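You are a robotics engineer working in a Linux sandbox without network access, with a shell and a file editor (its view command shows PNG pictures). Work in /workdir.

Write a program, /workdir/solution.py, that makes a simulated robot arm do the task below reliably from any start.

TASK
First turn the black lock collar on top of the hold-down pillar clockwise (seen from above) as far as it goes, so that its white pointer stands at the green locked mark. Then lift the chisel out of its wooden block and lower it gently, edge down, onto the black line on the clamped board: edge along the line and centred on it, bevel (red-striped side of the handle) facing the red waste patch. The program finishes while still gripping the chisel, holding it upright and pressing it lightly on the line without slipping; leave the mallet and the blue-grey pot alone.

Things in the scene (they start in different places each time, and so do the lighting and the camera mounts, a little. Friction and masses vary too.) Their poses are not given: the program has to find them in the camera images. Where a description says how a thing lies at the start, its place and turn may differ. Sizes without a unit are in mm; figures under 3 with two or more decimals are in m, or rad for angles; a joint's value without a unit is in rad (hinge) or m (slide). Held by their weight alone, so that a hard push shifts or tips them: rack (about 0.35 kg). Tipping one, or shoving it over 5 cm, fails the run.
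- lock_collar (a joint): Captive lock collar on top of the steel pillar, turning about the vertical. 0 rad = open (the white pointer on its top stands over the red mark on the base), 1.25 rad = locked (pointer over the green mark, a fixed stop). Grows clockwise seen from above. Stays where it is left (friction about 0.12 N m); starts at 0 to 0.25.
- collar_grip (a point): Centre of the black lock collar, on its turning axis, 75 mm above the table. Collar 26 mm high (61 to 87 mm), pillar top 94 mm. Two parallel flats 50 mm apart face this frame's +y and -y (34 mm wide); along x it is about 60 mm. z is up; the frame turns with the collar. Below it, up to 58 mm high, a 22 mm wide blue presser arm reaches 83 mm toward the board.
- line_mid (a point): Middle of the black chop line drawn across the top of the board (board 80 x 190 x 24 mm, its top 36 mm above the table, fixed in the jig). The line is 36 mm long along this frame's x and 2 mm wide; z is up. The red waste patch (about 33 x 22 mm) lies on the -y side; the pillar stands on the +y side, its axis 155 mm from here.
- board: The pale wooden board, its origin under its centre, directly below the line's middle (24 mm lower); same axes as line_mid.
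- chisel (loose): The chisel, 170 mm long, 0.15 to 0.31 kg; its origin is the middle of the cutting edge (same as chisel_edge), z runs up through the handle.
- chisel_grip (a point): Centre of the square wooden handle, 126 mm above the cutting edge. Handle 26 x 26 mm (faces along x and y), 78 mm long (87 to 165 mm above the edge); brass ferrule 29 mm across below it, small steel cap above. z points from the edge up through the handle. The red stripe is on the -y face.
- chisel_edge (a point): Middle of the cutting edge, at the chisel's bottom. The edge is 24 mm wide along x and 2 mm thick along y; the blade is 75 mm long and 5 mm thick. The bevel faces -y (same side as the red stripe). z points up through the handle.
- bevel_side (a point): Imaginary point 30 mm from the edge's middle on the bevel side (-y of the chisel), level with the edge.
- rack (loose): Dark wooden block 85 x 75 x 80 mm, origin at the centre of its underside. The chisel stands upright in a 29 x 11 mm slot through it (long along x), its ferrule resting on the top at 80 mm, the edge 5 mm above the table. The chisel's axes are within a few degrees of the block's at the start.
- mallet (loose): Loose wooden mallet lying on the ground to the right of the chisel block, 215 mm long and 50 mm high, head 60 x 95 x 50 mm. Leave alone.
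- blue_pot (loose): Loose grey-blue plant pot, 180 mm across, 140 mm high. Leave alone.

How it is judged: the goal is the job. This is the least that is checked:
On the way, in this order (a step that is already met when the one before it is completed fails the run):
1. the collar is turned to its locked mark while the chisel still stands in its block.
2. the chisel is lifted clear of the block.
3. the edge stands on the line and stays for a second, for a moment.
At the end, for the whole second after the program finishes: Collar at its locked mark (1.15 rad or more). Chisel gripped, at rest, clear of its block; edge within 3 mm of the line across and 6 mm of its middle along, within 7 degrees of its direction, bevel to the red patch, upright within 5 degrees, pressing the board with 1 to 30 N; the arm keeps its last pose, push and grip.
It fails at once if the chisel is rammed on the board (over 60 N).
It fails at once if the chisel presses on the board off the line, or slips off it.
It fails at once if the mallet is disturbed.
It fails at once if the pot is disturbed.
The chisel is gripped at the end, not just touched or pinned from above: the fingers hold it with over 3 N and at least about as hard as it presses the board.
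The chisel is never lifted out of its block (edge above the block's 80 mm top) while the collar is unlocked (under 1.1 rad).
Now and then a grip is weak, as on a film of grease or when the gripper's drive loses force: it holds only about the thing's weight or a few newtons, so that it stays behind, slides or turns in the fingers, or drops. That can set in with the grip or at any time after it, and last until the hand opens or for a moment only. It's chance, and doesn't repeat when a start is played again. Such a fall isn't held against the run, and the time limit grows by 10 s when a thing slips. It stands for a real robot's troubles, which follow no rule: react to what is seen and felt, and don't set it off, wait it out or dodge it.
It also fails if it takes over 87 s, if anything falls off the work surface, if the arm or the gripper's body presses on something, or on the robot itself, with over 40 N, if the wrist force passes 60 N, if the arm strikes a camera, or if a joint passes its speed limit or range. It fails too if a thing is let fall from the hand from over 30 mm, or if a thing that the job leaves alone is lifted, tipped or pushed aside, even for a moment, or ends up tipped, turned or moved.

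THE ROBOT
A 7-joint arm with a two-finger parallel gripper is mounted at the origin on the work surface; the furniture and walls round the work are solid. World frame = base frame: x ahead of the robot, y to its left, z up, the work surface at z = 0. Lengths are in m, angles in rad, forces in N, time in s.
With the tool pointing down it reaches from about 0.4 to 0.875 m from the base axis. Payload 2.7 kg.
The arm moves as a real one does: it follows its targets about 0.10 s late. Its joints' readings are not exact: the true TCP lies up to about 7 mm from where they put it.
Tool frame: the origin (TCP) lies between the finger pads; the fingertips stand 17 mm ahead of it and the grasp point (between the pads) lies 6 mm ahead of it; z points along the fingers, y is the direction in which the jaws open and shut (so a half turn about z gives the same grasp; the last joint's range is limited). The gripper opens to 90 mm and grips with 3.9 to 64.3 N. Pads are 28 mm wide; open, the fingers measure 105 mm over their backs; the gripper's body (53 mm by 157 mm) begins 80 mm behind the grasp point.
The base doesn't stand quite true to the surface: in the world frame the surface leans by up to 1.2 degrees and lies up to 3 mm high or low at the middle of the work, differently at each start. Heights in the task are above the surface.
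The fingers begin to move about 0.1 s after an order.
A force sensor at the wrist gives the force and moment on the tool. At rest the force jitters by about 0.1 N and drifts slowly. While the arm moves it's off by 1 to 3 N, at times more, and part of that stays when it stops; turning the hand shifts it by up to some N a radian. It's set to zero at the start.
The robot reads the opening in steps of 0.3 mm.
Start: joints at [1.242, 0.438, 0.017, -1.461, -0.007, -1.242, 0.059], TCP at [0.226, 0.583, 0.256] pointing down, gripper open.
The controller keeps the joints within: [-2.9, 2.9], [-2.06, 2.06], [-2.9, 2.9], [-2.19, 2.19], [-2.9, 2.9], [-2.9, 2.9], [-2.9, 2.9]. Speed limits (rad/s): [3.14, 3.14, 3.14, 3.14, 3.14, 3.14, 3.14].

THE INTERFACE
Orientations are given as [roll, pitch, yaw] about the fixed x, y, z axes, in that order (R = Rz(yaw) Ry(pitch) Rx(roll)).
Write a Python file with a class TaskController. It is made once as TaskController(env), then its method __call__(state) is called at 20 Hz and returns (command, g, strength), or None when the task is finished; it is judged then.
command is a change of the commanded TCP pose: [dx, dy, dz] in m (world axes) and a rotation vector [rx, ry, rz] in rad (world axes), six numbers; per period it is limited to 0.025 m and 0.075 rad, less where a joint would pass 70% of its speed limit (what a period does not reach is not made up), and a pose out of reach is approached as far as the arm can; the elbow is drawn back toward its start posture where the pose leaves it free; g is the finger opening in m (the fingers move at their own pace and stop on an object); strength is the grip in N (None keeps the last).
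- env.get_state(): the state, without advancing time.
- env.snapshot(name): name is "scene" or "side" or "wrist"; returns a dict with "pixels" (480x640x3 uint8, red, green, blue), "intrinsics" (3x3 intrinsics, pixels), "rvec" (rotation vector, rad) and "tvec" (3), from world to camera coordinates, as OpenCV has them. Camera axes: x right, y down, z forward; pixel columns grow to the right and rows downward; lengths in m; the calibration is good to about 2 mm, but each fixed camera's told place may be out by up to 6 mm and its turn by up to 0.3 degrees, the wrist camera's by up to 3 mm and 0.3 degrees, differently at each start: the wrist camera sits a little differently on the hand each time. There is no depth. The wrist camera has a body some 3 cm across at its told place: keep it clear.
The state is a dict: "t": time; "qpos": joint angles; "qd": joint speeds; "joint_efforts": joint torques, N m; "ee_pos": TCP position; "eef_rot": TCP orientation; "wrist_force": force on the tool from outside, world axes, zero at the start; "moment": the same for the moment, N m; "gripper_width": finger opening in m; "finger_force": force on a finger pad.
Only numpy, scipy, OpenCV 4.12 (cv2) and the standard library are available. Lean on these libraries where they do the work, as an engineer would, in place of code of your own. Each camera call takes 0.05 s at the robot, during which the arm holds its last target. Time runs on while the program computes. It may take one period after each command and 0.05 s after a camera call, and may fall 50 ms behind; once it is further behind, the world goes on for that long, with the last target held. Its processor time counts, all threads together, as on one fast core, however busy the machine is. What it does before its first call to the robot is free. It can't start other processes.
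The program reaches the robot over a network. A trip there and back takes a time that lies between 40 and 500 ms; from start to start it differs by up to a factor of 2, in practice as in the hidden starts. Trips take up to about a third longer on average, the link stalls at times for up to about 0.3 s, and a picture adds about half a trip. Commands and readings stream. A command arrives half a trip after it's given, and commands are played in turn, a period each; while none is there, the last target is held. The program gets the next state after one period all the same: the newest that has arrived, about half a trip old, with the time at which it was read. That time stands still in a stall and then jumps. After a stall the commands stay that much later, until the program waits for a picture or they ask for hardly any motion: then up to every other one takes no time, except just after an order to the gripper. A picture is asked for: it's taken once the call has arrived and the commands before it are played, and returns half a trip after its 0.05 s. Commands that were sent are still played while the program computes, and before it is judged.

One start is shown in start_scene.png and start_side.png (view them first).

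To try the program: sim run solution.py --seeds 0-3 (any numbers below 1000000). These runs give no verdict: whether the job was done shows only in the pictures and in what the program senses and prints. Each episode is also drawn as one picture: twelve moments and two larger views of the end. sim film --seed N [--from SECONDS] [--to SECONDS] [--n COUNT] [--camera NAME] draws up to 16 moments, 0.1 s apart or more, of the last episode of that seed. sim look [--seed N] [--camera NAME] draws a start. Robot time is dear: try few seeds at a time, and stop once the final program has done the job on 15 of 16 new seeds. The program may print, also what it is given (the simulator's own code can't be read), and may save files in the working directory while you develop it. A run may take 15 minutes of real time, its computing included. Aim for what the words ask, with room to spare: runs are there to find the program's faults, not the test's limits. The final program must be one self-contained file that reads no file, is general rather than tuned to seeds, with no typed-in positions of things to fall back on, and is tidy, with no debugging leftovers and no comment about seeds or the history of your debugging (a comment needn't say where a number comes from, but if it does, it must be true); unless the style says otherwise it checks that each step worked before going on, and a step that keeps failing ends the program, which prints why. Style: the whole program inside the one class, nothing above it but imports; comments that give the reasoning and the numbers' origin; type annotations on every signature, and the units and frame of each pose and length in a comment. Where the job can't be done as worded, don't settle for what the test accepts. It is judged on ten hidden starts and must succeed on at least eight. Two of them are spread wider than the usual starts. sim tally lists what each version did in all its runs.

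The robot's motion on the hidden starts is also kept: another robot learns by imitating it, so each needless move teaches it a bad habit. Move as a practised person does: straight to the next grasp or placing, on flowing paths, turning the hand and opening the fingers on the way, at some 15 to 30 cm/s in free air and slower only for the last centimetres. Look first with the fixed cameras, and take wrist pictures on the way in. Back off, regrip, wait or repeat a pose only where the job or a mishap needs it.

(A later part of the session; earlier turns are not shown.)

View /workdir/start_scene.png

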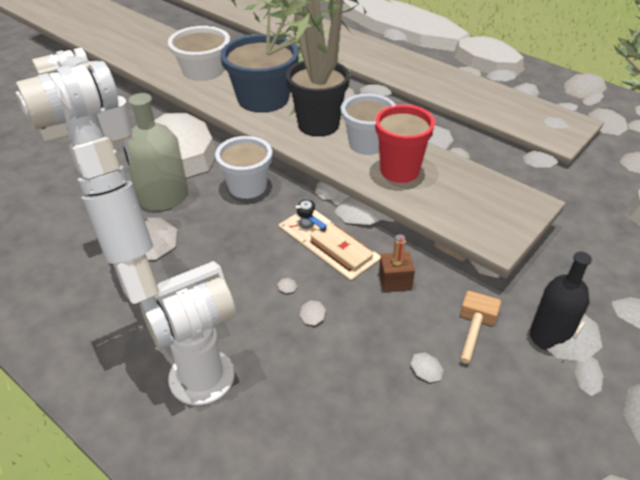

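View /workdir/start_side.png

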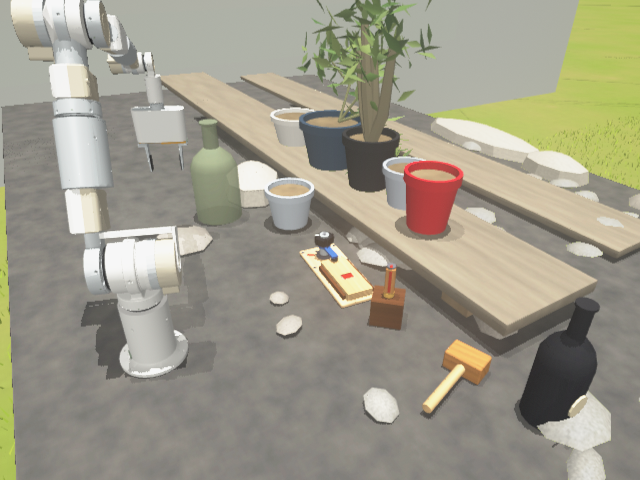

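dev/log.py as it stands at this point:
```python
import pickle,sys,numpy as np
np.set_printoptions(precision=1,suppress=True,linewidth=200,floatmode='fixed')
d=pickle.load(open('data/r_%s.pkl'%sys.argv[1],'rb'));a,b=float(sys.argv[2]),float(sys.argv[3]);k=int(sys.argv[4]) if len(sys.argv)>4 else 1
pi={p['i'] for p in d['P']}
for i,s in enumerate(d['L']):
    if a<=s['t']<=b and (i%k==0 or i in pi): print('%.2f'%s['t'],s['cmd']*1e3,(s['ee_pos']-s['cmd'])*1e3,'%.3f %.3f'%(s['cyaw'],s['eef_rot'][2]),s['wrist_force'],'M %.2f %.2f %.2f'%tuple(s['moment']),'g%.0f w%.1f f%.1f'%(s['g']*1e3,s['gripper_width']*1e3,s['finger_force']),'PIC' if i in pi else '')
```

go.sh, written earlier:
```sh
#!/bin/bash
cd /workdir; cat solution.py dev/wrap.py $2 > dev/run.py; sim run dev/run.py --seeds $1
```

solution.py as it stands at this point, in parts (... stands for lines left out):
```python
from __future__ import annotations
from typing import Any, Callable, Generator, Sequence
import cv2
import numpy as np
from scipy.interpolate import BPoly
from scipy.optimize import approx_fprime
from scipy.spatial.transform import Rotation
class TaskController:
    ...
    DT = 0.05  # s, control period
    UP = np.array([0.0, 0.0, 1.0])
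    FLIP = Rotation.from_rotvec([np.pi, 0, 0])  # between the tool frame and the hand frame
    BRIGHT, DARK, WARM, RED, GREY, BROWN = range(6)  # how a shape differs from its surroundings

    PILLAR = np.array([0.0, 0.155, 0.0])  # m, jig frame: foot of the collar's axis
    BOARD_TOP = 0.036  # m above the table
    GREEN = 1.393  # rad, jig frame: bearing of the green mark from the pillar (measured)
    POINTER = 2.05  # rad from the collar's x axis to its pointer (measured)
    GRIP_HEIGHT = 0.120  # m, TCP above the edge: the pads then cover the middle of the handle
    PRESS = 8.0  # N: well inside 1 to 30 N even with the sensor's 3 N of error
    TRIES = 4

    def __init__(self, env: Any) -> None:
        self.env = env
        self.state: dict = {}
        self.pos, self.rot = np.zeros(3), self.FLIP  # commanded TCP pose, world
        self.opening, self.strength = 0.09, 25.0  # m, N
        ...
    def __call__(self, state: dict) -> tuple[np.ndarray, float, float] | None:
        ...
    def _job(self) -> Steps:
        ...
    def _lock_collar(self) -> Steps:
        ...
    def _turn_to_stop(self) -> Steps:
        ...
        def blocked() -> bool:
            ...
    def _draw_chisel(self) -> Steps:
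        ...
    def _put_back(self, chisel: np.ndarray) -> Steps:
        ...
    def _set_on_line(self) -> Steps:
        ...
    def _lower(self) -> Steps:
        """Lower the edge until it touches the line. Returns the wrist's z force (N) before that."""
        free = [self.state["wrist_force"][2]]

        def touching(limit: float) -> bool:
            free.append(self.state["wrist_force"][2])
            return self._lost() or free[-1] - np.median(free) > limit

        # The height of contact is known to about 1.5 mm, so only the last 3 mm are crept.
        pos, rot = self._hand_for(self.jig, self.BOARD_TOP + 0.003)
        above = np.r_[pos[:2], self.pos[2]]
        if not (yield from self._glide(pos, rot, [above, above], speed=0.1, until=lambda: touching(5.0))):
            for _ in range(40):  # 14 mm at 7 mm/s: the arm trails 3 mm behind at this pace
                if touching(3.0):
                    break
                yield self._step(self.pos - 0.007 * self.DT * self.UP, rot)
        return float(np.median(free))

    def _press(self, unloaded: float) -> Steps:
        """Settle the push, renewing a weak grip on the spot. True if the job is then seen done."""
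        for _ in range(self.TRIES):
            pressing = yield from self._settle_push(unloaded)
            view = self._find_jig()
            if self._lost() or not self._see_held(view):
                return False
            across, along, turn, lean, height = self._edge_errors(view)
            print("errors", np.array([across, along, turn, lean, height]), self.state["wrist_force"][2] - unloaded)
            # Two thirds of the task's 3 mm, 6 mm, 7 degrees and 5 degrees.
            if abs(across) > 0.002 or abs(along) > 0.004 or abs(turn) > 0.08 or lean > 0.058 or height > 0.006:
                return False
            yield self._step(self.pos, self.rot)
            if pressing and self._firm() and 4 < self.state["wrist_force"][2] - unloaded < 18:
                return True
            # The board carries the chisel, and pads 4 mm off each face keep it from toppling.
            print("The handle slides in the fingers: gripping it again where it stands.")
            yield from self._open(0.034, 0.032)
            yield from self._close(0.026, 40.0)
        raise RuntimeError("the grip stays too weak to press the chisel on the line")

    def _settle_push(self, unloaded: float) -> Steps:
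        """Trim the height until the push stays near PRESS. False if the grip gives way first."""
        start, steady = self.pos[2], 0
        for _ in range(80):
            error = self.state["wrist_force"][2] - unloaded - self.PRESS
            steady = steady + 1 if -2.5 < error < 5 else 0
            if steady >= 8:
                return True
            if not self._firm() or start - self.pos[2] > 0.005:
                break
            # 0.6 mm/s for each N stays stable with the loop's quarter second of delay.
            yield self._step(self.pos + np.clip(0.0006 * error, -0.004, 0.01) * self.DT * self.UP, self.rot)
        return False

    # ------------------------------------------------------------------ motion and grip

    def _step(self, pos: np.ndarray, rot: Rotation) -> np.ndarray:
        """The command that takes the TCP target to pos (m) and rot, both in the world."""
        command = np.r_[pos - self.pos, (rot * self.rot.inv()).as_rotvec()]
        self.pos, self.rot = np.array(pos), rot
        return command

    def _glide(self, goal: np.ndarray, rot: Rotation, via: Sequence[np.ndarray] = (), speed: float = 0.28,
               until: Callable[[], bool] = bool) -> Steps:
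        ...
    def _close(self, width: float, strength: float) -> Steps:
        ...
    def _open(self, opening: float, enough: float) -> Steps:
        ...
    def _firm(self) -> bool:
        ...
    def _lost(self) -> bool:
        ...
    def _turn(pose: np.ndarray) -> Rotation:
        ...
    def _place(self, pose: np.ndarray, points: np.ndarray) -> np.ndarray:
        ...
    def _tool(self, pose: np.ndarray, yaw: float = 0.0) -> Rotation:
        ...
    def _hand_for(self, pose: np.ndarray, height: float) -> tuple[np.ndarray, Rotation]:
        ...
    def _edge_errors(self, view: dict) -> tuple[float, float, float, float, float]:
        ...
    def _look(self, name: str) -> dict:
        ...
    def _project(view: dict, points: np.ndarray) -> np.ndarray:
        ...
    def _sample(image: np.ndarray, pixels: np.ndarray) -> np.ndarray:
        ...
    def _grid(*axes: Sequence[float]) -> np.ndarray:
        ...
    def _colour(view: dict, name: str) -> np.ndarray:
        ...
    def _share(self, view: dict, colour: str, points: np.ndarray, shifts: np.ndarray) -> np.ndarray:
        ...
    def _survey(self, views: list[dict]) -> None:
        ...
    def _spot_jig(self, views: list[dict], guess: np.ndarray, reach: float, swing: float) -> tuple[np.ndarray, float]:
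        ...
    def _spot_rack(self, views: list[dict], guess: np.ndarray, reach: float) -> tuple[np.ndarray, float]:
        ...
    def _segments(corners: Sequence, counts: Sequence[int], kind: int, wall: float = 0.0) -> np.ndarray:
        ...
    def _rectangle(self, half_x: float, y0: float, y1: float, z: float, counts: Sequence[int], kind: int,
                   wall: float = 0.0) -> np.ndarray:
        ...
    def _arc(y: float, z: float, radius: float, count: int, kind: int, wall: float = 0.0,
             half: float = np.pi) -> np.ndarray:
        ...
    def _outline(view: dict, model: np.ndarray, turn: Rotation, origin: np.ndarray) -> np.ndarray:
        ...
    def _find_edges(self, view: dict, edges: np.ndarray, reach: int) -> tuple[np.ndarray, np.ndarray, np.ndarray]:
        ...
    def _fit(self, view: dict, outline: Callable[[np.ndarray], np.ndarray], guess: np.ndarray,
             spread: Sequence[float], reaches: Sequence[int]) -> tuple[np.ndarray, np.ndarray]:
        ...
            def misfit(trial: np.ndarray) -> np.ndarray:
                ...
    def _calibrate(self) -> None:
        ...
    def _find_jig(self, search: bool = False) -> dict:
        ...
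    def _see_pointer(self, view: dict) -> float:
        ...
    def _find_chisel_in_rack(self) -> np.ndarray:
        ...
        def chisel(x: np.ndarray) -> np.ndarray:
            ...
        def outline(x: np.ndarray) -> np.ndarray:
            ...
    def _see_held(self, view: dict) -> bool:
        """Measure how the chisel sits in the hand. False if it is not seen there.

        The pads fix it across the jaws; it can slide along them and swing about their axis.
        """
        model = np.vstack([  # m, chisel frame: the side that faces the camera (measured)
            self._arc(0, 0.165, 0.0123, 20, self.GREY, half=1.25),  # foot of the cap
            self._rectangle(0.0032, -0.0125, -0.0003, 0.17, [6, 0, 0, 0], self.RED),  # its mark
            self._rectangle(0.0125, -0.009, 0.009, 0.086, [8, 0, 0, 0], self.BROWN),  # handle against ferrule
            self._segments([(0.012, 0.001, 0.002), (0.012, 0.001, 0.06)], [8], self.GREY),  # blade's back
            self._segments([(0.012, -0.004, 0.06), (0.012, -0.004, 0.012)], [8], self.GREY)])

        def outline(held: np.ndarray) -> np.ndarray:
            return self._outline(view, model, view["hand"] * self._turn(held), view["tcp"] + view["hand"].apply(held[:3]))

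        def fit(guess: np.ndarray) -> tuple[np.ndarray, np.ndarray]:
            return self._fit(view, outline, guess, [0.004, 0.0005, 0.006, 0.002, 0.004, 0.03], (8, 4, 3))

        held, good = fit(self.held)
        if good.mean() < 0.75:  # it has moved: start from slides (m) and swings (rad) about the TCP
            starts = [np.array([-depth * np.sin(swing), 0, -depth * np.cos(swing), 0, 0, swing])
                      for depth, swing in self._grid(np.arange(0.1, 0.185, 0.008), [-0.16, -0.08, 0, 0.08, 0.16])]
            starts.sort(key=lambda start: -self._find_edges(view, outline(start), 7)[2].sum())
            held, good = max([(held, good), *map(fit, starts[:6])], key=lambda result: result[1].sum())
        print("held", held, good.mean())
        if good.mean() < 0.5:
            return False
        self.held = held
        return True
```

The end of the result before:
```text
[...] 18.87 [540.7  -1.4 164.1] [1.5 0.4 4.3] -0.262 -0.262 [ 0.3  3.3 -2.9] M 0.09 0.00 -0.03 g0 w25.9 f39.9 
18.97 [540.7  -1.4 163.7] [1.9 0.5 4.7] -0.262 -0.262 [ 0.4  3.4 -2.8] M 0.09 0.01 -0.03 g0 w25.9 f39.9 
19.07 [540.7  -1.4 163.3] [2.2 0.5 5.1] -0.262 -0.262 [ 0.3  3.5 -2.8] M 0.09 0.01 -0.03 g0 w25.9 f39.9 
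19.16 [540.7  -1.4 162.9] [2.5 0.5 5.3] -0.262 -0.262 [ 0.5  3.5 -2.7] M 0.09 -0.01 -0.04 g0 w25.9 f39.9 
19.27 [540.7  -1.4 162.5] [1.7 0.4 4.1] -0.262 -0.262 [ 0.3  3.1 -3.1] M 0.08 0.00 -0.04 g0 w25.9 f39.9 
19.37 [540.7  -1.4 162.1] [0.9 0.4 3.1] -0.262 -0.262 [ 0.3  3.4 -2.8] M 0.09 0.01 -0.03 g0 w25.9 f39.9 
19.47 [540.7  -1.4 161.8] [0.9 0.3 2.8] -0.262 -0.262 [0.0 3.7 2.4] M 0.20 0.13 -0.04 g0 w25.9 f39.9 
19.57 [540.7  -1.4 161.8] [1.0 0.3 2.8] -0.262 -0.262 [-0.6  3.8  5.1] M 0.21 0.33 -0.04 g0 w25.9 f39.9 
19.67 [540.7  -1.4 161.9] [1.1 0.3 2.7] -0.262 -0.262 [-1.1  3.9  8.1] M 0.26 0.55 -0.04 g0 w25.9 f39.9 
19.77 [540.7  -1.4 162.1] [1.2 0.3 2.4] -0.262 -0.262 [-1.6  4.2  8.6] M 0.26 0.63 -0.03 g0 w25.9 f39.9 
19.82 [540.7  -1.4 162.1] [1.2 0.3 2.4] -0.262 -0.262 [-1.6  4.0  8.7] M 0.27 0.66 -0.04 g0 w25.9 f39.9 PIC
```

```bash
cd /workdir; python3 - <<'E'
s=open('solution.py').read()
s=s.replace("self._rectangle(0.0125, -0.009, 0.009, 0.086","self._rectangle(0.0115, -0.009, 0.009, 0.086")
a=s.index("        # The height of contact is known"); b=s.index("    def _press(")
s=s[:a]+'''        # The height of contact is known to about 1 mm and the arm trails 2 to 4 mm behind, so
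        # the target can glide to 1.5 mm above the board before it has to creep.
        pos, rot = self._hand_for(self.jig, self.BOARD_TOP + 0.0015)
        above = np.r_[pos[:2], self.pos[2]]
        if not (yield from self._glide(pos, rot, [above, above], speed=0.1, until=lambda: touching(5.0))):
            while not touching(2.0) and pos[2] - self.pos[2] < 0.012:
                yield self._step(self.pos - self.CREEP * self.DT * self.UP, rot)
        return float(np.median(free))

'''+s[b:]
a=s.index("    def _settle_push"); b=s.index("    # ------------------------------------------------------------------ motion and grip")
s=s[:a]+'''    def _settle_push(self, unloaded: float) -> Steps:
        """Bring the push within PUSH and see it stay there. False if the grip gives way first.

        Joint friction holds whatever force is reached over some mm of target, so a two-way
        force loop would hunt: the target moves only while the push is outside the band.
        """
        start, steady = self.state["ee_pos"][2], 0
        for tick in range(120):
            push = self.state["wrist_force"][2] - unloaded
            rise = int(push > self.PUSH[1]) - int(push < self.PUSH[0] and tick >= 5)  # after the loop's delay
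            steady = steady + 1 if self.PUSH[0] <= push <= self.PUSH[1] else 0
            if steady >= 6:
                return True
            if not self._firm() or start - self.state["ee_pos"][2] > 0.002:  # the hand sinks down the handle
                break
            yield self._step(self.pos + rise * 0.6 * self.CREEP * self.DT * self.UP, self.rot)
        return False

'''+s[b:]
s=s.replace('''    PRESS = 8.0  # N: well inside 1 to 30 N even with the sensor's 3 N of error
''','''    PUSH = (6.0, 20.0)  # N on the board: well inside 1 to 30 N even with the sensor's 3 N of error
    CREEP = 0.0035  # m/s; with the loop's delay, each mm/s at contact adds about 2.5 N
''')
s=s.replace('''4 < self.state["wrist_force"][2] - unloaded < 18''','''self.state["wrist_force"][2] - unloaded > self.PUSH[0] - 2''')
open('solution.py','w').write(s)
E
cat >> dev/wrap.py <<'E'
    def _job(s):
        yield from super()._job()
        t=s.state['t'];f=[]
        for i in range(TAIL):
            yield np.zeros(6); f.append(s.state['wrist_force'][2])
        print('DONE %.1f'%t,np.array(f[::4]).round(1))
TAIL=25
E
dev/go.sh 6-11 | grep -v -e '^    jig' -e pads -e drawn
```

```text
seed 6: ran (21.37 s, 0.05 s of it while the program computed)
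  peaks (forces smoothed over 0.04 s; joint_speed as a share of its limit): {'wrist_N': 28.6, 'joint_speed': 0.37}
  printed:
    key 302246
    survey [ 0.578  -0.0279  0.     -0.0416  0.      0.    ] 0.67286956 [ 0.446  -0.224   0.      0.2618  0.      0.    ] 1.2089286
    pointer 2.376999999999982 35 158.26367 598.88477
    pointer 2.0129999999999866 36 98.17969 512.917
    The collar is short of its mark: gripping it again.
    pointer 1.376999999999995 37 91.39844 488.25
    rack [ 0.446  -0.224   0.0053  0.2618  0.0082  0.0097] [ 0.4358 -0.2357  0.0056  0.2483  0.0079  0.0097  0.0001  0.0004 -0.0165] 0.875 0.7
    held [-0.0006 -0.0002 -0.1206 -0.0001 -0.0018  0.0042] 1.0
    held [-0.0006 -0.0005 -0.1203 -0.0003 -0.004   0.0055] 0.98
    held [-0.0009 -0.0006 -0.1211 -0.0003 -0.0045  0.0052] 1.0
    errors [ 0.0003  0.0004 -0.0003  0.0034 -0.0009] 8.811339967500713
    DONE 18.7 [6.9 6.6 6.7 6.4 6.8 6.3 5.6]
seed 7: ran (20.96 s, 0.06 s of it while the program computed)
  peaks (forces smoothed over 0.04 s; joint_speed as a share of its limit): {'wrist_N': 19.91, 'joint_speed': 0.34}
  printed:
    key 313935
    survey [ 0.5525  0.205   0.     -0.1416  0.      0.    ] 0.7044643 [ 0.542  -0.28    0.      0.2618  0.      0.    ] 1.0589373
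    pointer 2.5649999999999795 40 112.8125 706.22656
    pointer 1.376999999999995 37 78.0 386.55078
    rack [ 0.542  -0.28   -0.0015  0.2618  0.0234 -0.0089] [ 0.5493 -0.2832  0.0013  0.2639  0.0231 -0.009  -0.0001  0.0012 -0.0188] 0.9166666666666666 0.75
    held [-0.0001 -0.0009 -0.1199 -0.0004 -0.0082  0.0008] 0.86
    held [-0.0001 -0.0014 -0.1202 -0.0006 -0.0115  0.0004] 1.0
    held [-0.0005 -0.0015 -0.1201 -0.0007 -0.0118  0.0024] 0.96
    errors [ 0.0002 -0.0002  0.0007  0.0016 -0.0009] 9.07812850746734
    DONE 18.3 [ 8.3  8.7  9.1 10.  10.3 10.8 11.5]
seed 8: ran (18.77 s, 0.06 s of it while the program computed)
  peaks (forces smoothed over 0.04 s; joint_speed as a share of its limit): {'wrist_N': 16.99, 'joint_speed': 0.34}
  printed:
    key 325873
    survey [0.477  0.0652 0.     0.1584 0.     0.    ] 0.5526565 [ 0.532  -0.256   0.     -0.5236  0.      0.    ] 1.3996093
    pointer 2.4209999999999816 40 94.37305 571.8828
    pointer 1.376999999999995 37 82.63574 449.21094
    rack [ 0.532  -0.256   0.003  -0.5236  0.0014  0.007 ] [ 0.5263 -0.2548  0.0041 -0.5549  0.0006  0.0062 -0.0008  0.0003 -0.0189] 0.875 0.75
    held [ 0.0018 -0.0004 -0.118  -0.0002 -0.0031 -0.0071] 0.98
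    held [ 0.0017 -0.0008 -0.118  -0.0004 -0.0054 -0.0068] 1.0
    held [ 0.0017 -0.0008 -0.1182 -0.0004 -0.0051 -0.0075] 1.0
    errors [ 0.0002 -0.001   0.0003  0.0018 -0.0005] 8.503674644971012
    DONE 16.1 [6.6 6.9 7.2 7.4 7.5 7.5 7.7]
seed 9: ran (18.29 s, 0.05 s of it while the program computed)
  peaks (forces smoothed over 0.04 s; joint_speed as a share of its limit): {'wrist_N': 15.49, 'joint_speed': 0.33}
  printed:
    key 302927
    survey [ 0.5097 -0.0499  0.      0.2084  0.      0.    ] 0.6448777 [ 0.508  -0.27    0.     -0.7854  0.      0.    ] 1.3278453
    pointer 2.4569999999999808 33 263.21777 688.0742
    pointer 1.380999999999995 34 126.64844 421.8125
    rack [ 0.508  -0.27    0.0054 -0.7854 -0.0067  0.0065] [ 0.5086 -0.28    0.0055 -0.8407 -0.0068  0.0067 -0.0004 -0.     -0.0287] 0.8958333333333334 0.8
    held [ 0.001  -0.0002 -0.1178 -0.0001 -0.0014 -0.0068] 1.0
    held [ 0.0011 -0.0002 -0.1177 -0.0001 -0.0014 -0.0064] 0.98
    held [ 0.0007 -0.0001 -0.118  -0.     -0.0004 -0.0042] 0.98
    errors [ 0.0008 -0.0006 -0.0001  0.0016 -0.0007] 8.272291048678863
    DONE 15.7 [6.2 6.1 6.2 6.4 6.5 6.3 6.5]
seed 10: ran (24.59 s)
  peaks (forces smoothed over 0.04 s; joint_speed as a share of its limit): {'wrist_N': 14.49, 'joint_speed': 0.34}
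  printed:
    key 321001
    survey [ 0.5358  0.0017  0.     -0.1916  0.      0.    ] 0.5829334 [ 0.438  -0.168   0.     -0.2618  0.      0.    ] 1.1839507
    pointer 2.51699999999998 44 113.1875 743.36816
    pointer 1.372999999999995 38 89.25391 499.48242
    rack [ 0.438  -0.168   0.0035 -0.2618  0.0146  0.0076] [ 0.4341 -0.1761  0.0044 -0.3581  0.0143  0.0066 -0.0004  0.0002 -0.0223] 0.7708333333333334 0.85
    held [ 0.0016  0.0003 -0.1656  0.0002  0.002  -0.0094] 0.86
    The chisel is slipping: putting it back to grip it again.
    rack [ 0.4341 -0.1761  0.0034 -0.3581  0.0143  0.0066] [ 0.4354 -0.1767  0.0039 -0.362   0.0138  0.0061 -0.0016  0.0012 -0.0407] 0.8125 0.825
    held [-0.0006 -0.0002 -0.1209 -0.0001 -0.002   0.0033] 0.92
    held [-0.0007 -0.0006 -0.1211 -0.0003 -0.0041  0.0032] 1.0
    held [-0.0007 -0.0006 -0.1212 -0.0003 -0.0043  0.0031] 0.98
    errors [ 0.0006  0.0005  0.      0.0027 -0.0008] 9.370742976624665
    DONE 21.9 [ 7.3  8.1  8.8  9.5 10.3 11.1 11.4]
seed 11: ran (20.69 s, 0.07 s of it while the program computed)
  peaks (forces smoothed over 0.04 s; joint_speed as a share of its limit): {'wrist_N': 16.35, 'joint_speed': 0.47}
  printed:
    key 297875
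    survey [ 0.4952 -0.0212  0.     -0.2416  0.      0.    ] 0.54239154 [ 0.574  -0.334   0.      0.9163  0.      0.    ] 1.1094446
    pointer 2.588999999999979 42 157.06738 752.2383
    pointer 1.368999999999995 37 141.0 640.0
    rack [ 0.574  -0.334   0.0034  0.9163 -0.0021 -0.0095] [ 0.5741 -0.3419  0.0038  0.8764 -0.0025 -0.0097  0.0008  0.0011 -0.0385] 0.875 0.9
    held [-0.0017 -0.0007 -0.1201 -0.0002 -0.0069  0.0057] 1.0
    held [-0.0017 -0.0015 -0.12   -0.0005 -0.0118  0.0059] 1.0
    held [-0.0022 -0.0014 -0.1197 -0.0004 -0.0113  0.0109] 1.0
    errors [ 0.0009 -0.     -0.0025  0.0027 -0.001 ] 11.23781644919938
    DONE 18.0 [10.9 11.2 11.7 12.4 12.7 13.3 13.6]
6 run
```

```bash
cd /workdir; python3 dev/log.py 302246 3.6 8.6 2;echo; python3 dev/log.py 321001 10 16 2
```

View /workdir/pics/film_27_10.png

```text
3.80 [584.3 125.9 182.8] [-0.7  1.1  3.8] 0.453 0.455 [ 1.5 -1.2  0.2] M -0.06 -0.05 0.07 g70 w70.1 f0.0 
3.89 [583.7 122.7 175.4] [ 0.4  4.9 11.0] 0.435 0.456 [ 1.6 -1.5 -0.0] M -0.05 -0.05 0.07 g70 w70.1 f0.0 
4.00 [582.7 117.3 161.9] [ 2.1 10.7 24.1] 0.402 0.456 [ 1.3 -1.4  0.1] M -0.05 -0.03 0.06 g70 w70.1 f0.0 
4.11 [581.9 112.9 143.8] [ 5.7 14.6 40.8] 0.360 0.449 [ 1.5 -1.6  1.1] M -0.03 -0.08 0.06 g70 w70.1 f0.0 
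4.21 [581.7 111.7 124.4] [ 5.6 11.4 51.2] 0.317 0.427 [ 1.4 -1.0  1.3] M -0.03 -0.05 0.06 g70 w70.1 f0.0 
4.30 [581.7 111.5 107.3] [ 3.6  4.8 53.8] 0.279 0.397 [ 1.2 -1.2  1.2] M -0.12 -0.04 0.07 g70 w70.1 f0.0 
4.41 [581.7 111.5  95.9] [ 2.2  0.6 44.7] 0.253 0.352 [ 1.2 -1.2 -0.2] M -0.08 -0.05 0.07 g70 w70.1 f0.0 
4.49 [581.7 111.5  91.0] [ 1.8 -0.9 33.6] 0.242 0.316 [ 2.2 -2.4 -0.5] M -0.08 -0.06 0.08 g70 w70.1 f0.0 
4.61 [581.7 111.5  90.3] [ 1.2 -1.4 15.2] 0.241 0.275 [ 1.6 -2.2 -0.1] M -0.08 -0.06 0.07 g70 w70.1 f0.0 
4.70 [581.7 111.5  90.3] [ 0.6 -0.7  5.4] 0.241 0.255 [ 1.4 -2.2  0.0] M -0.07 -0.06 0.09 g0 w70.1 f0.0 
4.81 [581.7 111.5  90.3] [ 0.3 -0.0  1.1] 0.241 0.244 [ 2.0 -2.3 -0.2] M -0.08 -0.06 0.08 g0 w70.1 f0.0 
4.90 [581.7 111.5  90.3] [0.2 0.9 0.2] 0.241 0.240 [ 1.9 -1.8 -0.0] M -0.08 -0.07 0.09 g0 w69.6 f0.0 
5.00 [581.7 111.5  90.3] [-0.2  1.3 -0.8] 0.241 0.238 [ 1.9 -2.1  0.1] M -0.09 -0.06 0.10 g0 w60.8 f0.0 
5.10 [581.7 111.5  90.3] [-0.0 -0.2 -1.4] 0.240 0.240 [ 1.2 -2.0  5.0] M -0.07 0.13 0.17 g0 w50.9 f24.5 
5.19 [581.7 111.5  90.3] [-0.0 -0.2 -1.4] 0.226 0.239 [ 1.1 -3.4  4.9] M -0.30 0.07 0.19 g0 w50.9 f24.5 
5.30 [581.7 111.5  90.3] [-0.1 -0.2 -1.4] 0.179 0.239 [ 2.0 -3.7  1.7] M -0.37 -0.13 0.16 g0 w50.9 f24.5 
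5.39 [581.7 111.5  90.3] [-0.1 -0.2 -1.3] 0.095 0.237 [ 3.6 -4.4 -2.8] M -0.49 -0.46 0.21 g0 w50.9 f24.5 
5.51 [581.7 111.5  90.3] [-0.1 -0.2 -1.3] -0.014 0.211 [ 5.0 -4.8 -5.6] M -0.55 -0.70 0.22 g0 w50.9 f24.6 
5.60 [581.7 111.5  90.3] [-0.1 -0.1 -1.3] -0.128 0.164 [  6.5  -5.7 -10.2] M -0.63 -1.10 0.25 g0 w50.9 f24.6 
5.70 [581.7 111.5  90.3] [-0.2 -0.1 -1.1] -0.185 0.076 [ 12.1  -5.5 -28.2] M -0.88 -2.30 0.27 g70 w50.9 f24.6 
5.75 [581.7 111.5  90.3] [-0.3 -0.0 -1.2] -0.185 0.024 [ 14.9  -4.1 -22.1] M -0.54 -2.89 0.26 g70 w50.9 f24.6 PIC
6.05 [581.7 111.5  90.3] [-2.0  0.7 -0.3] -0.185 -0.178 [ 1.6 -3.3  0.4] M -0.10 -0.06 0.14 g70 w59.1 f0.0 
6.14 [581.7 111.5  90.3] [-1.0  0.6  0.9] -0.179 -0.182 [ 1.8 -3.3  0.1] M -0.12 -0.06 0.13 g70 w67.9 f0.0 
6.23 [581.7 111.5  90.3] [-0.2  0.5  1.6] -0.154 -0.184 [ 1.7 -3.0  0.3] M -0.09 -0.07 0.13 g70 w69.6 f0.0 
6.33 [581.7 111.5  90.3] [-0.1  0.5  1.6] -0.128 -0.187 [ 1.7 -3.6  0.1] M -0.12 -0.07 0.14 g70 w69.9 f0.0 
6.44 [581.7 111.5  90.3] [ 0.3 -0.3  1.2] -0.123 -0.176 [ 1.6 -3.3  0.2] M -0.14 -0.07 0.13 g70 w70.1 f0.0 
6.54 [581.7 111.5  90.3] [ 0.9  0.7 -0.1] -0.123 -0.148 [ 1.4 -3.5  0.0] M -0.10 -0.06 0.13 g0 w70.1 f0.0 
6.65 [581.7 111.5  90.3] [ 1.7  1.4 -0.5] -0.123 -0.128 [ 1.4 -3.4 -0.5] M -0.11 -0.07 0.13 g0 w70.1 f0.0 
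6.74 [581.7 111.5  90.3] [2.2 1.2 0.4] -0.123 -0.124 [ 2.1 -3.1 -0.0] M -0.11 -0.08 0.13 g0 w69.0 f0.0 
6.84 [581.7 111.5  90.3] [1.4 0.7 0.7] -0.123 -0.121 [ 1.9 -3.3  0.1] M -0.11 -0.07 0.13 g0 w60.0 f0.0 
6.93 [581.7 111.5  90.3] [0.7 0.0 0.9] -0.123 -0.121 [ 2.0 -3.3  0.0] M 0.45 -0.26 0.18 g0 w50.1 f25.1 
7.04 [581.7 111.5  90.3] [0.6 0.0 0.9] -0.138 -0.122 [ 6.4 -4.0 -4.6] M -0.13 -1.09 0.24 g0 w50.1 f25.0 
7.14 [581.7 111.5  90.3] [0.6 0.0 0.9] -0.188 -0.122 [ 6.9 -4.0 -4.9] M -0.16 -1.18 0.25 g0 w50.1 f25.0 
7.25 [581.7 111.5  90.3] [0.6 0.0 0.9] -0.277 -0.127 [ 7.2 -4.2 -5.8] M -0.21 -1.26 0.25 g0 w50.1 f25.0 
7.34 [581.7 111.5  90.3] [0.6 0.0 0.9] -0.393 -0.149 [ 7.3 -4.5 -5.0] M -0.25 -1.27 0.27 g0 w50.1 f25.0 
7.43 [581.7 111.5  90.3] [0.6 0.1 0.9] -0.512 -0.197 [ 10.0  -4.5 -10.3] M -0.21 -1.78 0.28 g0 w50.1 f25.0 
7.53 [581.7 111.5  90.3] [0.5 0.1 1.0] -0.618 -0.287 [ 15.5  -5.8 -25.2] M -0.48 -2.97 0.30 g0 w50.1 f25.0 
7.64 [581.7 111.5  90.3] [0.5 0.1 1.0] -0.688 -0.409 [ 17.4  -4.7 -23.2] M -0.38 -3.08 0.30 g0 w50.1 f25.0 
7.75 [581.7 111.5  90.3] [0.5 0.1 1.0] -0.718 -0.533 [ 12.6  -5.1 -17.1] M -0.40 -2.03 0.31 g0 w50.1 f25.0 
7.84 [581.7 111.5  90.3] [0.5 0.1 1.0] -0.723 -0.620 [ 12.4  -5.1 -17.4] M -0.37 -2.07 0.30 g0 w50.1 f25.0 
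7.92 [581.7 111.5  90.3] [0.5 0.1 1.0] -0.728 -0.674 [ 12.6  -5.3 -17.6] M -0.34 -2.05 0.30 g0 w50.1 f25.0 
8.05 [581.7 111.5  90.3] [0.5 0.1 1.0] -0.738 -0.711 [ 12.3  -5.2 -17.9] M -0.31 -2.06 0.30 g0 w50.1 f25.0 
8.15 [581.7 111.5  90.3] [0.5 0.1 1.0] -0.748 -0.721 [ 10.8  -4.5 -14.8] M -0.19 -1.80 0.59 g0 w50.1 f25.0 
8.25 [581.7 111.5  90.3] [0.6 0.2 0.9] -0.748 -0.726 [ 8.7 -4.2 -3.4] M -0.02 -1.37 1.15 g70 w50.1 f25.1 PIC
8.58 [581.7 111.5  90.4] [-1.1  0.0  0.5] -0.748 -0.748 [ 1.1 -4.9  0.4] M -0.17 -0.04 0.19 g70 w64.1 f0.0 

10.08 [ 434.7 -177.5  163.4] [-0.6 -2.0 52.1] -0.346 -0.296 [ 0.7 -0.4  0.5] M -0.06 0.03 0.00 g50 w50.1 f0.0 
10.18 [ 434.7 -177.5  146.4] [-1.4 -2.5 49.8] -0.363 -0.316 [0.6 0.8 0.5] M -0.05 0.03 -0.01 g50 w50.1 f0.0 
10.28 [ 434.7 -177.5  135.0] [-1.6 -2.6 41.6] -0.375 -0.335 [1.1 0.7 0.6] M -0.05 0.02 -0.01 g50 w50.1 f0.0 
10.38 [ 434.7 -177.5  130.1] [-1.8 -2.5 29.5] -0.380 -0.351 [ 3.2  0.5 -0.6] M -0.05 0.03 -0.00 g50 w50.1 f0.0 
10.48 [ 434.7 -177.5  129.4] [-2.2 -2.3 14.2] -0.380 -0.367 [ 2.4  0.1 -0.8] M -0.06 0.04 -0.01 g50 w50.1 f0.0 
10.58 [ 434.7 -177.5  129.4] [-1.7 -1.5  5.5] -0.380 -0.376 [ 1.8  1.0 -0.8] M -0.05 0.02 -0.01 g0 w50.1 f0.0 
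10.68 [ 434.7 -177.5  129.4] [-0.8 -0.8  2.3] -0.380 -0.379 [ 1.5  0.9 -0.2] M -0.05 0.03 -0.00 g0 w50.1 f0.0 
10.78 [ 434.7 -177.5  129.4] [-0.0 -0.5  1.8] -0.380 -0.380 [1.7 1.0 0.4] M -0.06 0.03 0.00 g0 w47.3 f0.0 
10.88 [ 434.7 -177.5  129.4] [ 0.4 -0.2  1.7] -0.380 -0.380 [1.5 1.1 0.1] M -0.05 0.03 -0.00 g0 w38.0 f0.0 
10.98 [ 434.7 -177.5  129.4] [0.6 0.1 1.5] -0.380 -0.381 [2.5 2.0 2.3] M 0.12 -0.04 0.01 g0 w25.9 f40.1 
11.08 [ 434.7 -177.6  131.3] [ 0.7  0.1 -0.4] -0.380 -0.381 [ 0.3  1.0 10.2] M -0.06 0.41 0.01 g0 w25.9 f39.9 
11.18 [ 434.8 -177.7  137.7] [ 0.7  0.1 -6.8] -0.380 -0.382 [-0.8  1.6 15.3] M 0.03 0.72 0.02 g0 w25.9 f40.0 
11.28 [ 434.9 -177.8  149.2] [  0.5   0.8 -18.8] -0.380 -0.383 [1.3 0.5 1.4] M -0.24 0.15 -0.00 g0 w25.9 f19.5 
11.39 [ 434.9 -178.0  164.0] [ -1.5   2.2 -32.6] -0.380 -0.384 [ 2.3  1.2 -2.1] M -0.08 -0.08 -0.01 g0 w25.9 f19.3 
11.47 [ 435.1 -178.3  179.4] [ -4.7   3.1 -42.0] -0.380 -0.383 [ 1.3  2.0 -3.2] M 0.02 0.03 -0.00 g0 w25.9 f19.3 
11.58 [ 435.2 -178.5  194.8] [ -3.2   2.1 -41.4] -0.380 -0.383 [ 2.3  0.8 -1.2] M -0.02 -0.00 -0.00 g0 w25.9 f19.3 
11.68 [ 435.3 -178.7  209.6] [ -2.4   1.6 -40.1] -0.380 -0.383 [ 1.0  1.2 -2.0] M -0.00 -0.01 -0.01 g0 w25.9 f19.3 
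11.79 [ 435.3 -178.8  221.0] [ -2.5   1.5 -35.0] -0.380 -0.383 [ 1.7  1.7 -2.8] M -0.07 0.03 -0.01 g0 w25.9 f40.0 
11.88 [ 435.4 -178.9  227.4] [ -2.1   2.0 -27.5] -0.380 -0.382 [ 1.7  1.4 -2.8] M -0.03 0.01 -0.01 g0 w25.9 f40.0 
11.98 [ 435.4 -179.0  229.3] [ -1.6   1.8 -15.9] -0.380 -0.381 [ 2.4  1.2 -2.5] M -0.04 0.02 -0.00 g0 w25.9 f40.0 
12.08 [ 435.4 -178.9  229.4] [-0.8  1.2 -6.0] -0.380 -0.381 [ 2.1  1.7 -2.3] M -0.06 0.02 -0.01 g0 w25.9 f40.0 PIC
12.38 [ 435.1 -178.4  228.9] [0.0 0.1 0.6] -0.380 -0.381 [ 1.7  1.2 -2.8] M -0.06 0.02 0.00 g0 w25.9 f40.0 
12.47 [ 435.0 -178.2  225.7] [ 0.1 -0.4  3.9] -0.380 -0.381 [ 1.6  1.1 -2.8] M -0.06 0.03 -0.00 g0 w25.9 f40.0 
12.57 [ 435.0 -178.2  219.9] [ 0.5 -0.1 10.0] -0.380 -0.381 [ 1.7  1.1 -2.7] M -0.05 -0.00 -0.00 g0 w25.9 f40.0 
12.68 [ 435.0 -178.2  212.5] [ 1.0  0.3 17.4] -0.380 -0.380 [ 1.4  1.4 -2.7] M 0.00 0.12 -0.00 g0 w25.9 f40.0 
12.78 [ 435.0 -178.2  204.8] [ 2.2 -0.2 23.2] -0.380 -0.380 [ 1.8  1.5 -1.7] M 0.02 0.22 -0.00 g0 w25.9 f40.0 
12.88 [ 435.0 -178.2  197.1] [ 1.9 -0.4 24.1] -0.380 -0.381 [ 2.4  0.8 -2.7] M -0.05 0.03 -0.01 g0 w25.9 f40.0 
12.96 [ 435.0 -178.2  189.5] [ 1.2 -0.4 24.0] -0.380 -0.381 [ 2.4  1.2 -2.0] M -0.05 0.04 -0.00 g0 w25.9 f40.0 
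12.96 [ 435.0 -178.2  182.7] [ 1.2 -0.4 30.8] -0.380 -0.381 [ 2.4  1.2 -2.0] M -0.05 0.04 -0.00 g0 w25.9 f40.0 
13.18 [ 435.0 -178.2  178.2] [-0.4 -0.3 20.2] -0.380 -0.380 [ 1.3  1.7 -3.0] M -0.04 0.07 -0.01 g0 w25.9 f40.0 
13.28 [ 435.0 -178.2  176.3] [ 0.6 -0.9 19.4] -0.380 -0.379 [ 2.0  0.9 -2.0] M -0.06 -0.02 -0.00 g0 w25.9 f40.0 
13.38 [ 435.0 -178.2  176.0] [ 0.5 -0.4 12.6] -0.380 -0.380 [ 1.3  1.8 -2.5] M -0.05 0.02 -0.01 g0 w25.9 f40.0 
13.47 [ 435.0 -178.2  176.0] [-0.1  0.1  5.9] -0.380 -0.380 [ 2.2  0.8 -3.1] M -0.05 0.03 0.01 g70 w25.9 f40.0 
13.57 [ 435.0 -178.2  176.0] [-0.2  0.2  2.0] -0.380 -0.380 [ 2.1  1.1 -3.0] M -0.06 0.02 -0.01 g70 w25.9 f40.0 
13.67 [ 435.0 -178.2  176.0] [-0.0  0.2  0.9] -0.380 -0.380 [ 1.7  1.1 -2.9] M -0.05 0.02 -0.01 g70 w25.9 f40.0 
13.77 [ 435.0 -178.2  176.0] [0.3 0.3 0.8] -0.380 -0.380 [ 1.9  1.1 -0.1] M -0.06 0.01 -0.01 g70 w26.7 f0.0 
13.88 [ 435.0 -178.2  176.0] [0.4 0.4 0.7] -0.380 -0.380 [1.8 1.2 0.0] M -0.06 0.03 0.01 g70 w36.9 f0.0 
13.97 [ 435.0 -178.2  176.3] [0.6 0.5 0.3] -0.380 -0.380 [1.8 1.3 0.1] M -0.05 0.02 0.00 g70 w48.7 f0.0 
14.08 [ 435.0 -178.2  184.6] [ 0.7  0.6 -8.0] -0.378 -0.381 [1.7 1.0 0.2] M -0.05 0.03 -0.00 g70 w61.6 f0.0 
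14.18 [ 435.0 -178.2  206.3] [  0.3   0.9 -30.1] -0.371 -0.381 [1.8 1.0 0.1] M -0.05 0.03 0.01 g70 w68.8 f0.0 
14.28 [ 435.3 -178.8  231.2] [ -0.2   1.6 -55.3] -0.364 -0.382 [1.8 1.3 0.2] M -0.05 0.02 -0.01 g70 w69.9 f0.0 
14.38 [ 435.7 -179.5  246.7] [ -0.8   2.6 -69.8] -0.359 -0.381 [ 2.6  1.3 -0.8] M -0.08 -0.12 -0.01 g70 w69.9 f0.0 
14.47 [ 435.8 -179.6  249.4] [ -4.5   3.6 -62.2] -0.358 -0.377 [ 1.9  0.7 -2.2] M -0.04 0.05 -0.00 g70 w70.1 f0.0 
14.53 [ 435.8 -179.6  249.3] [ -4.3   3.5 -51.5] -0.358 -0.375 [ 0.8  1.0 -0.5] M -0.04 0.01 -0.00 g50 w70.1 f0.0 PIC
14.89 [ 435.8 -179.5  248.7] [-0.7  0.9 -0.7] -0.358 -0.360 [ 2.0  1.2 -0.3] M -0.04 0.01 -0.01 g50 w70.1 f0.0 
14.99 [ 435.6 -179.1  244.0] [-0.6  0.4  4.4] -0.360 -0.359 [ 1.8  1.2 -0.3] M -0.05 0.01 0.00 g50 w70.1 f0.0 
15.09 [ 435.4 -178.1  233.2] [-0.1 -0.7 15.4] -0.364 -0.359 [ 2.0  1.2 -0.0] M -0.06 0.02 -0.00 g50 w66.8 f0.0 
15.19 [ 435.2 -177.3  216.9] [ 0.6 -1.5 31.6] -0.370 -0.358 [ 0.6  1.9 -0.2] M -0.02 0.11 -0.01 g50 w56.1 f0.0 
15.29 [ 435.1 -176.9  198.5] [ 3.4 -2.5 46.4] -0.377 -0.361 [1.5 1.7 0.5] M -0.05 0.01 -0.00 g50 w50.6 f0.0 
15.39 [ 435.1 -176.8  179.9] [ 2.4 -2.2 51.2] -0.384 -0.365 [1.7 1.7 0.7] M -0.04 0.04 -0.01 g50 w50.1 f0.0 
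15.49 [ 435.1 -176.7  161.5] [ 1.7 -2.2 51.9] -0.391 -0.370 [1.5 1.8 0.3] M -0.03 0.04 -0.01 g50 w50.1 f0.0 
15.59 [ 435.0 -176.7  145.2] [ 1.6 -2.0 49.5] -0.397 -0.375 [1.8 1.0 0.6] M -0.03 0.03 0.00 g50 w50.1 f0.0 
15.70 [ 435.0 -176.7  134.4] [ 1.7 -1.9 40.1] -0.401 -0.382 [0.7 0.2 1.0] M -0.05 0.04 -0.00 g50 w50.1 f0.0 
15.79 [ 435.0 -176.7  129.7] [ 1.7 -1.8 28.7] -0.402 -0.388 [ 2.7  0.8 -0.7] M -0.05 0.02 -0.00 g50 w50.1 f0.0 
15.89 [ 435.0 -176.7  129.0] [ 1.4 -1.6 15.4] -0.403 -0.393 [ 2.2  0.9 -0.8] M -0.06 0.03 -0.01 g50 w50.1 f0.0 
15.99 [ 435.0 -176.7  129.0] [ 1.0 -0.9  6.5] -0.403 -0.398 [1.8 0.8 0.1] M -0.04 0.03 0.00 g0 w50.1 f0.0
```

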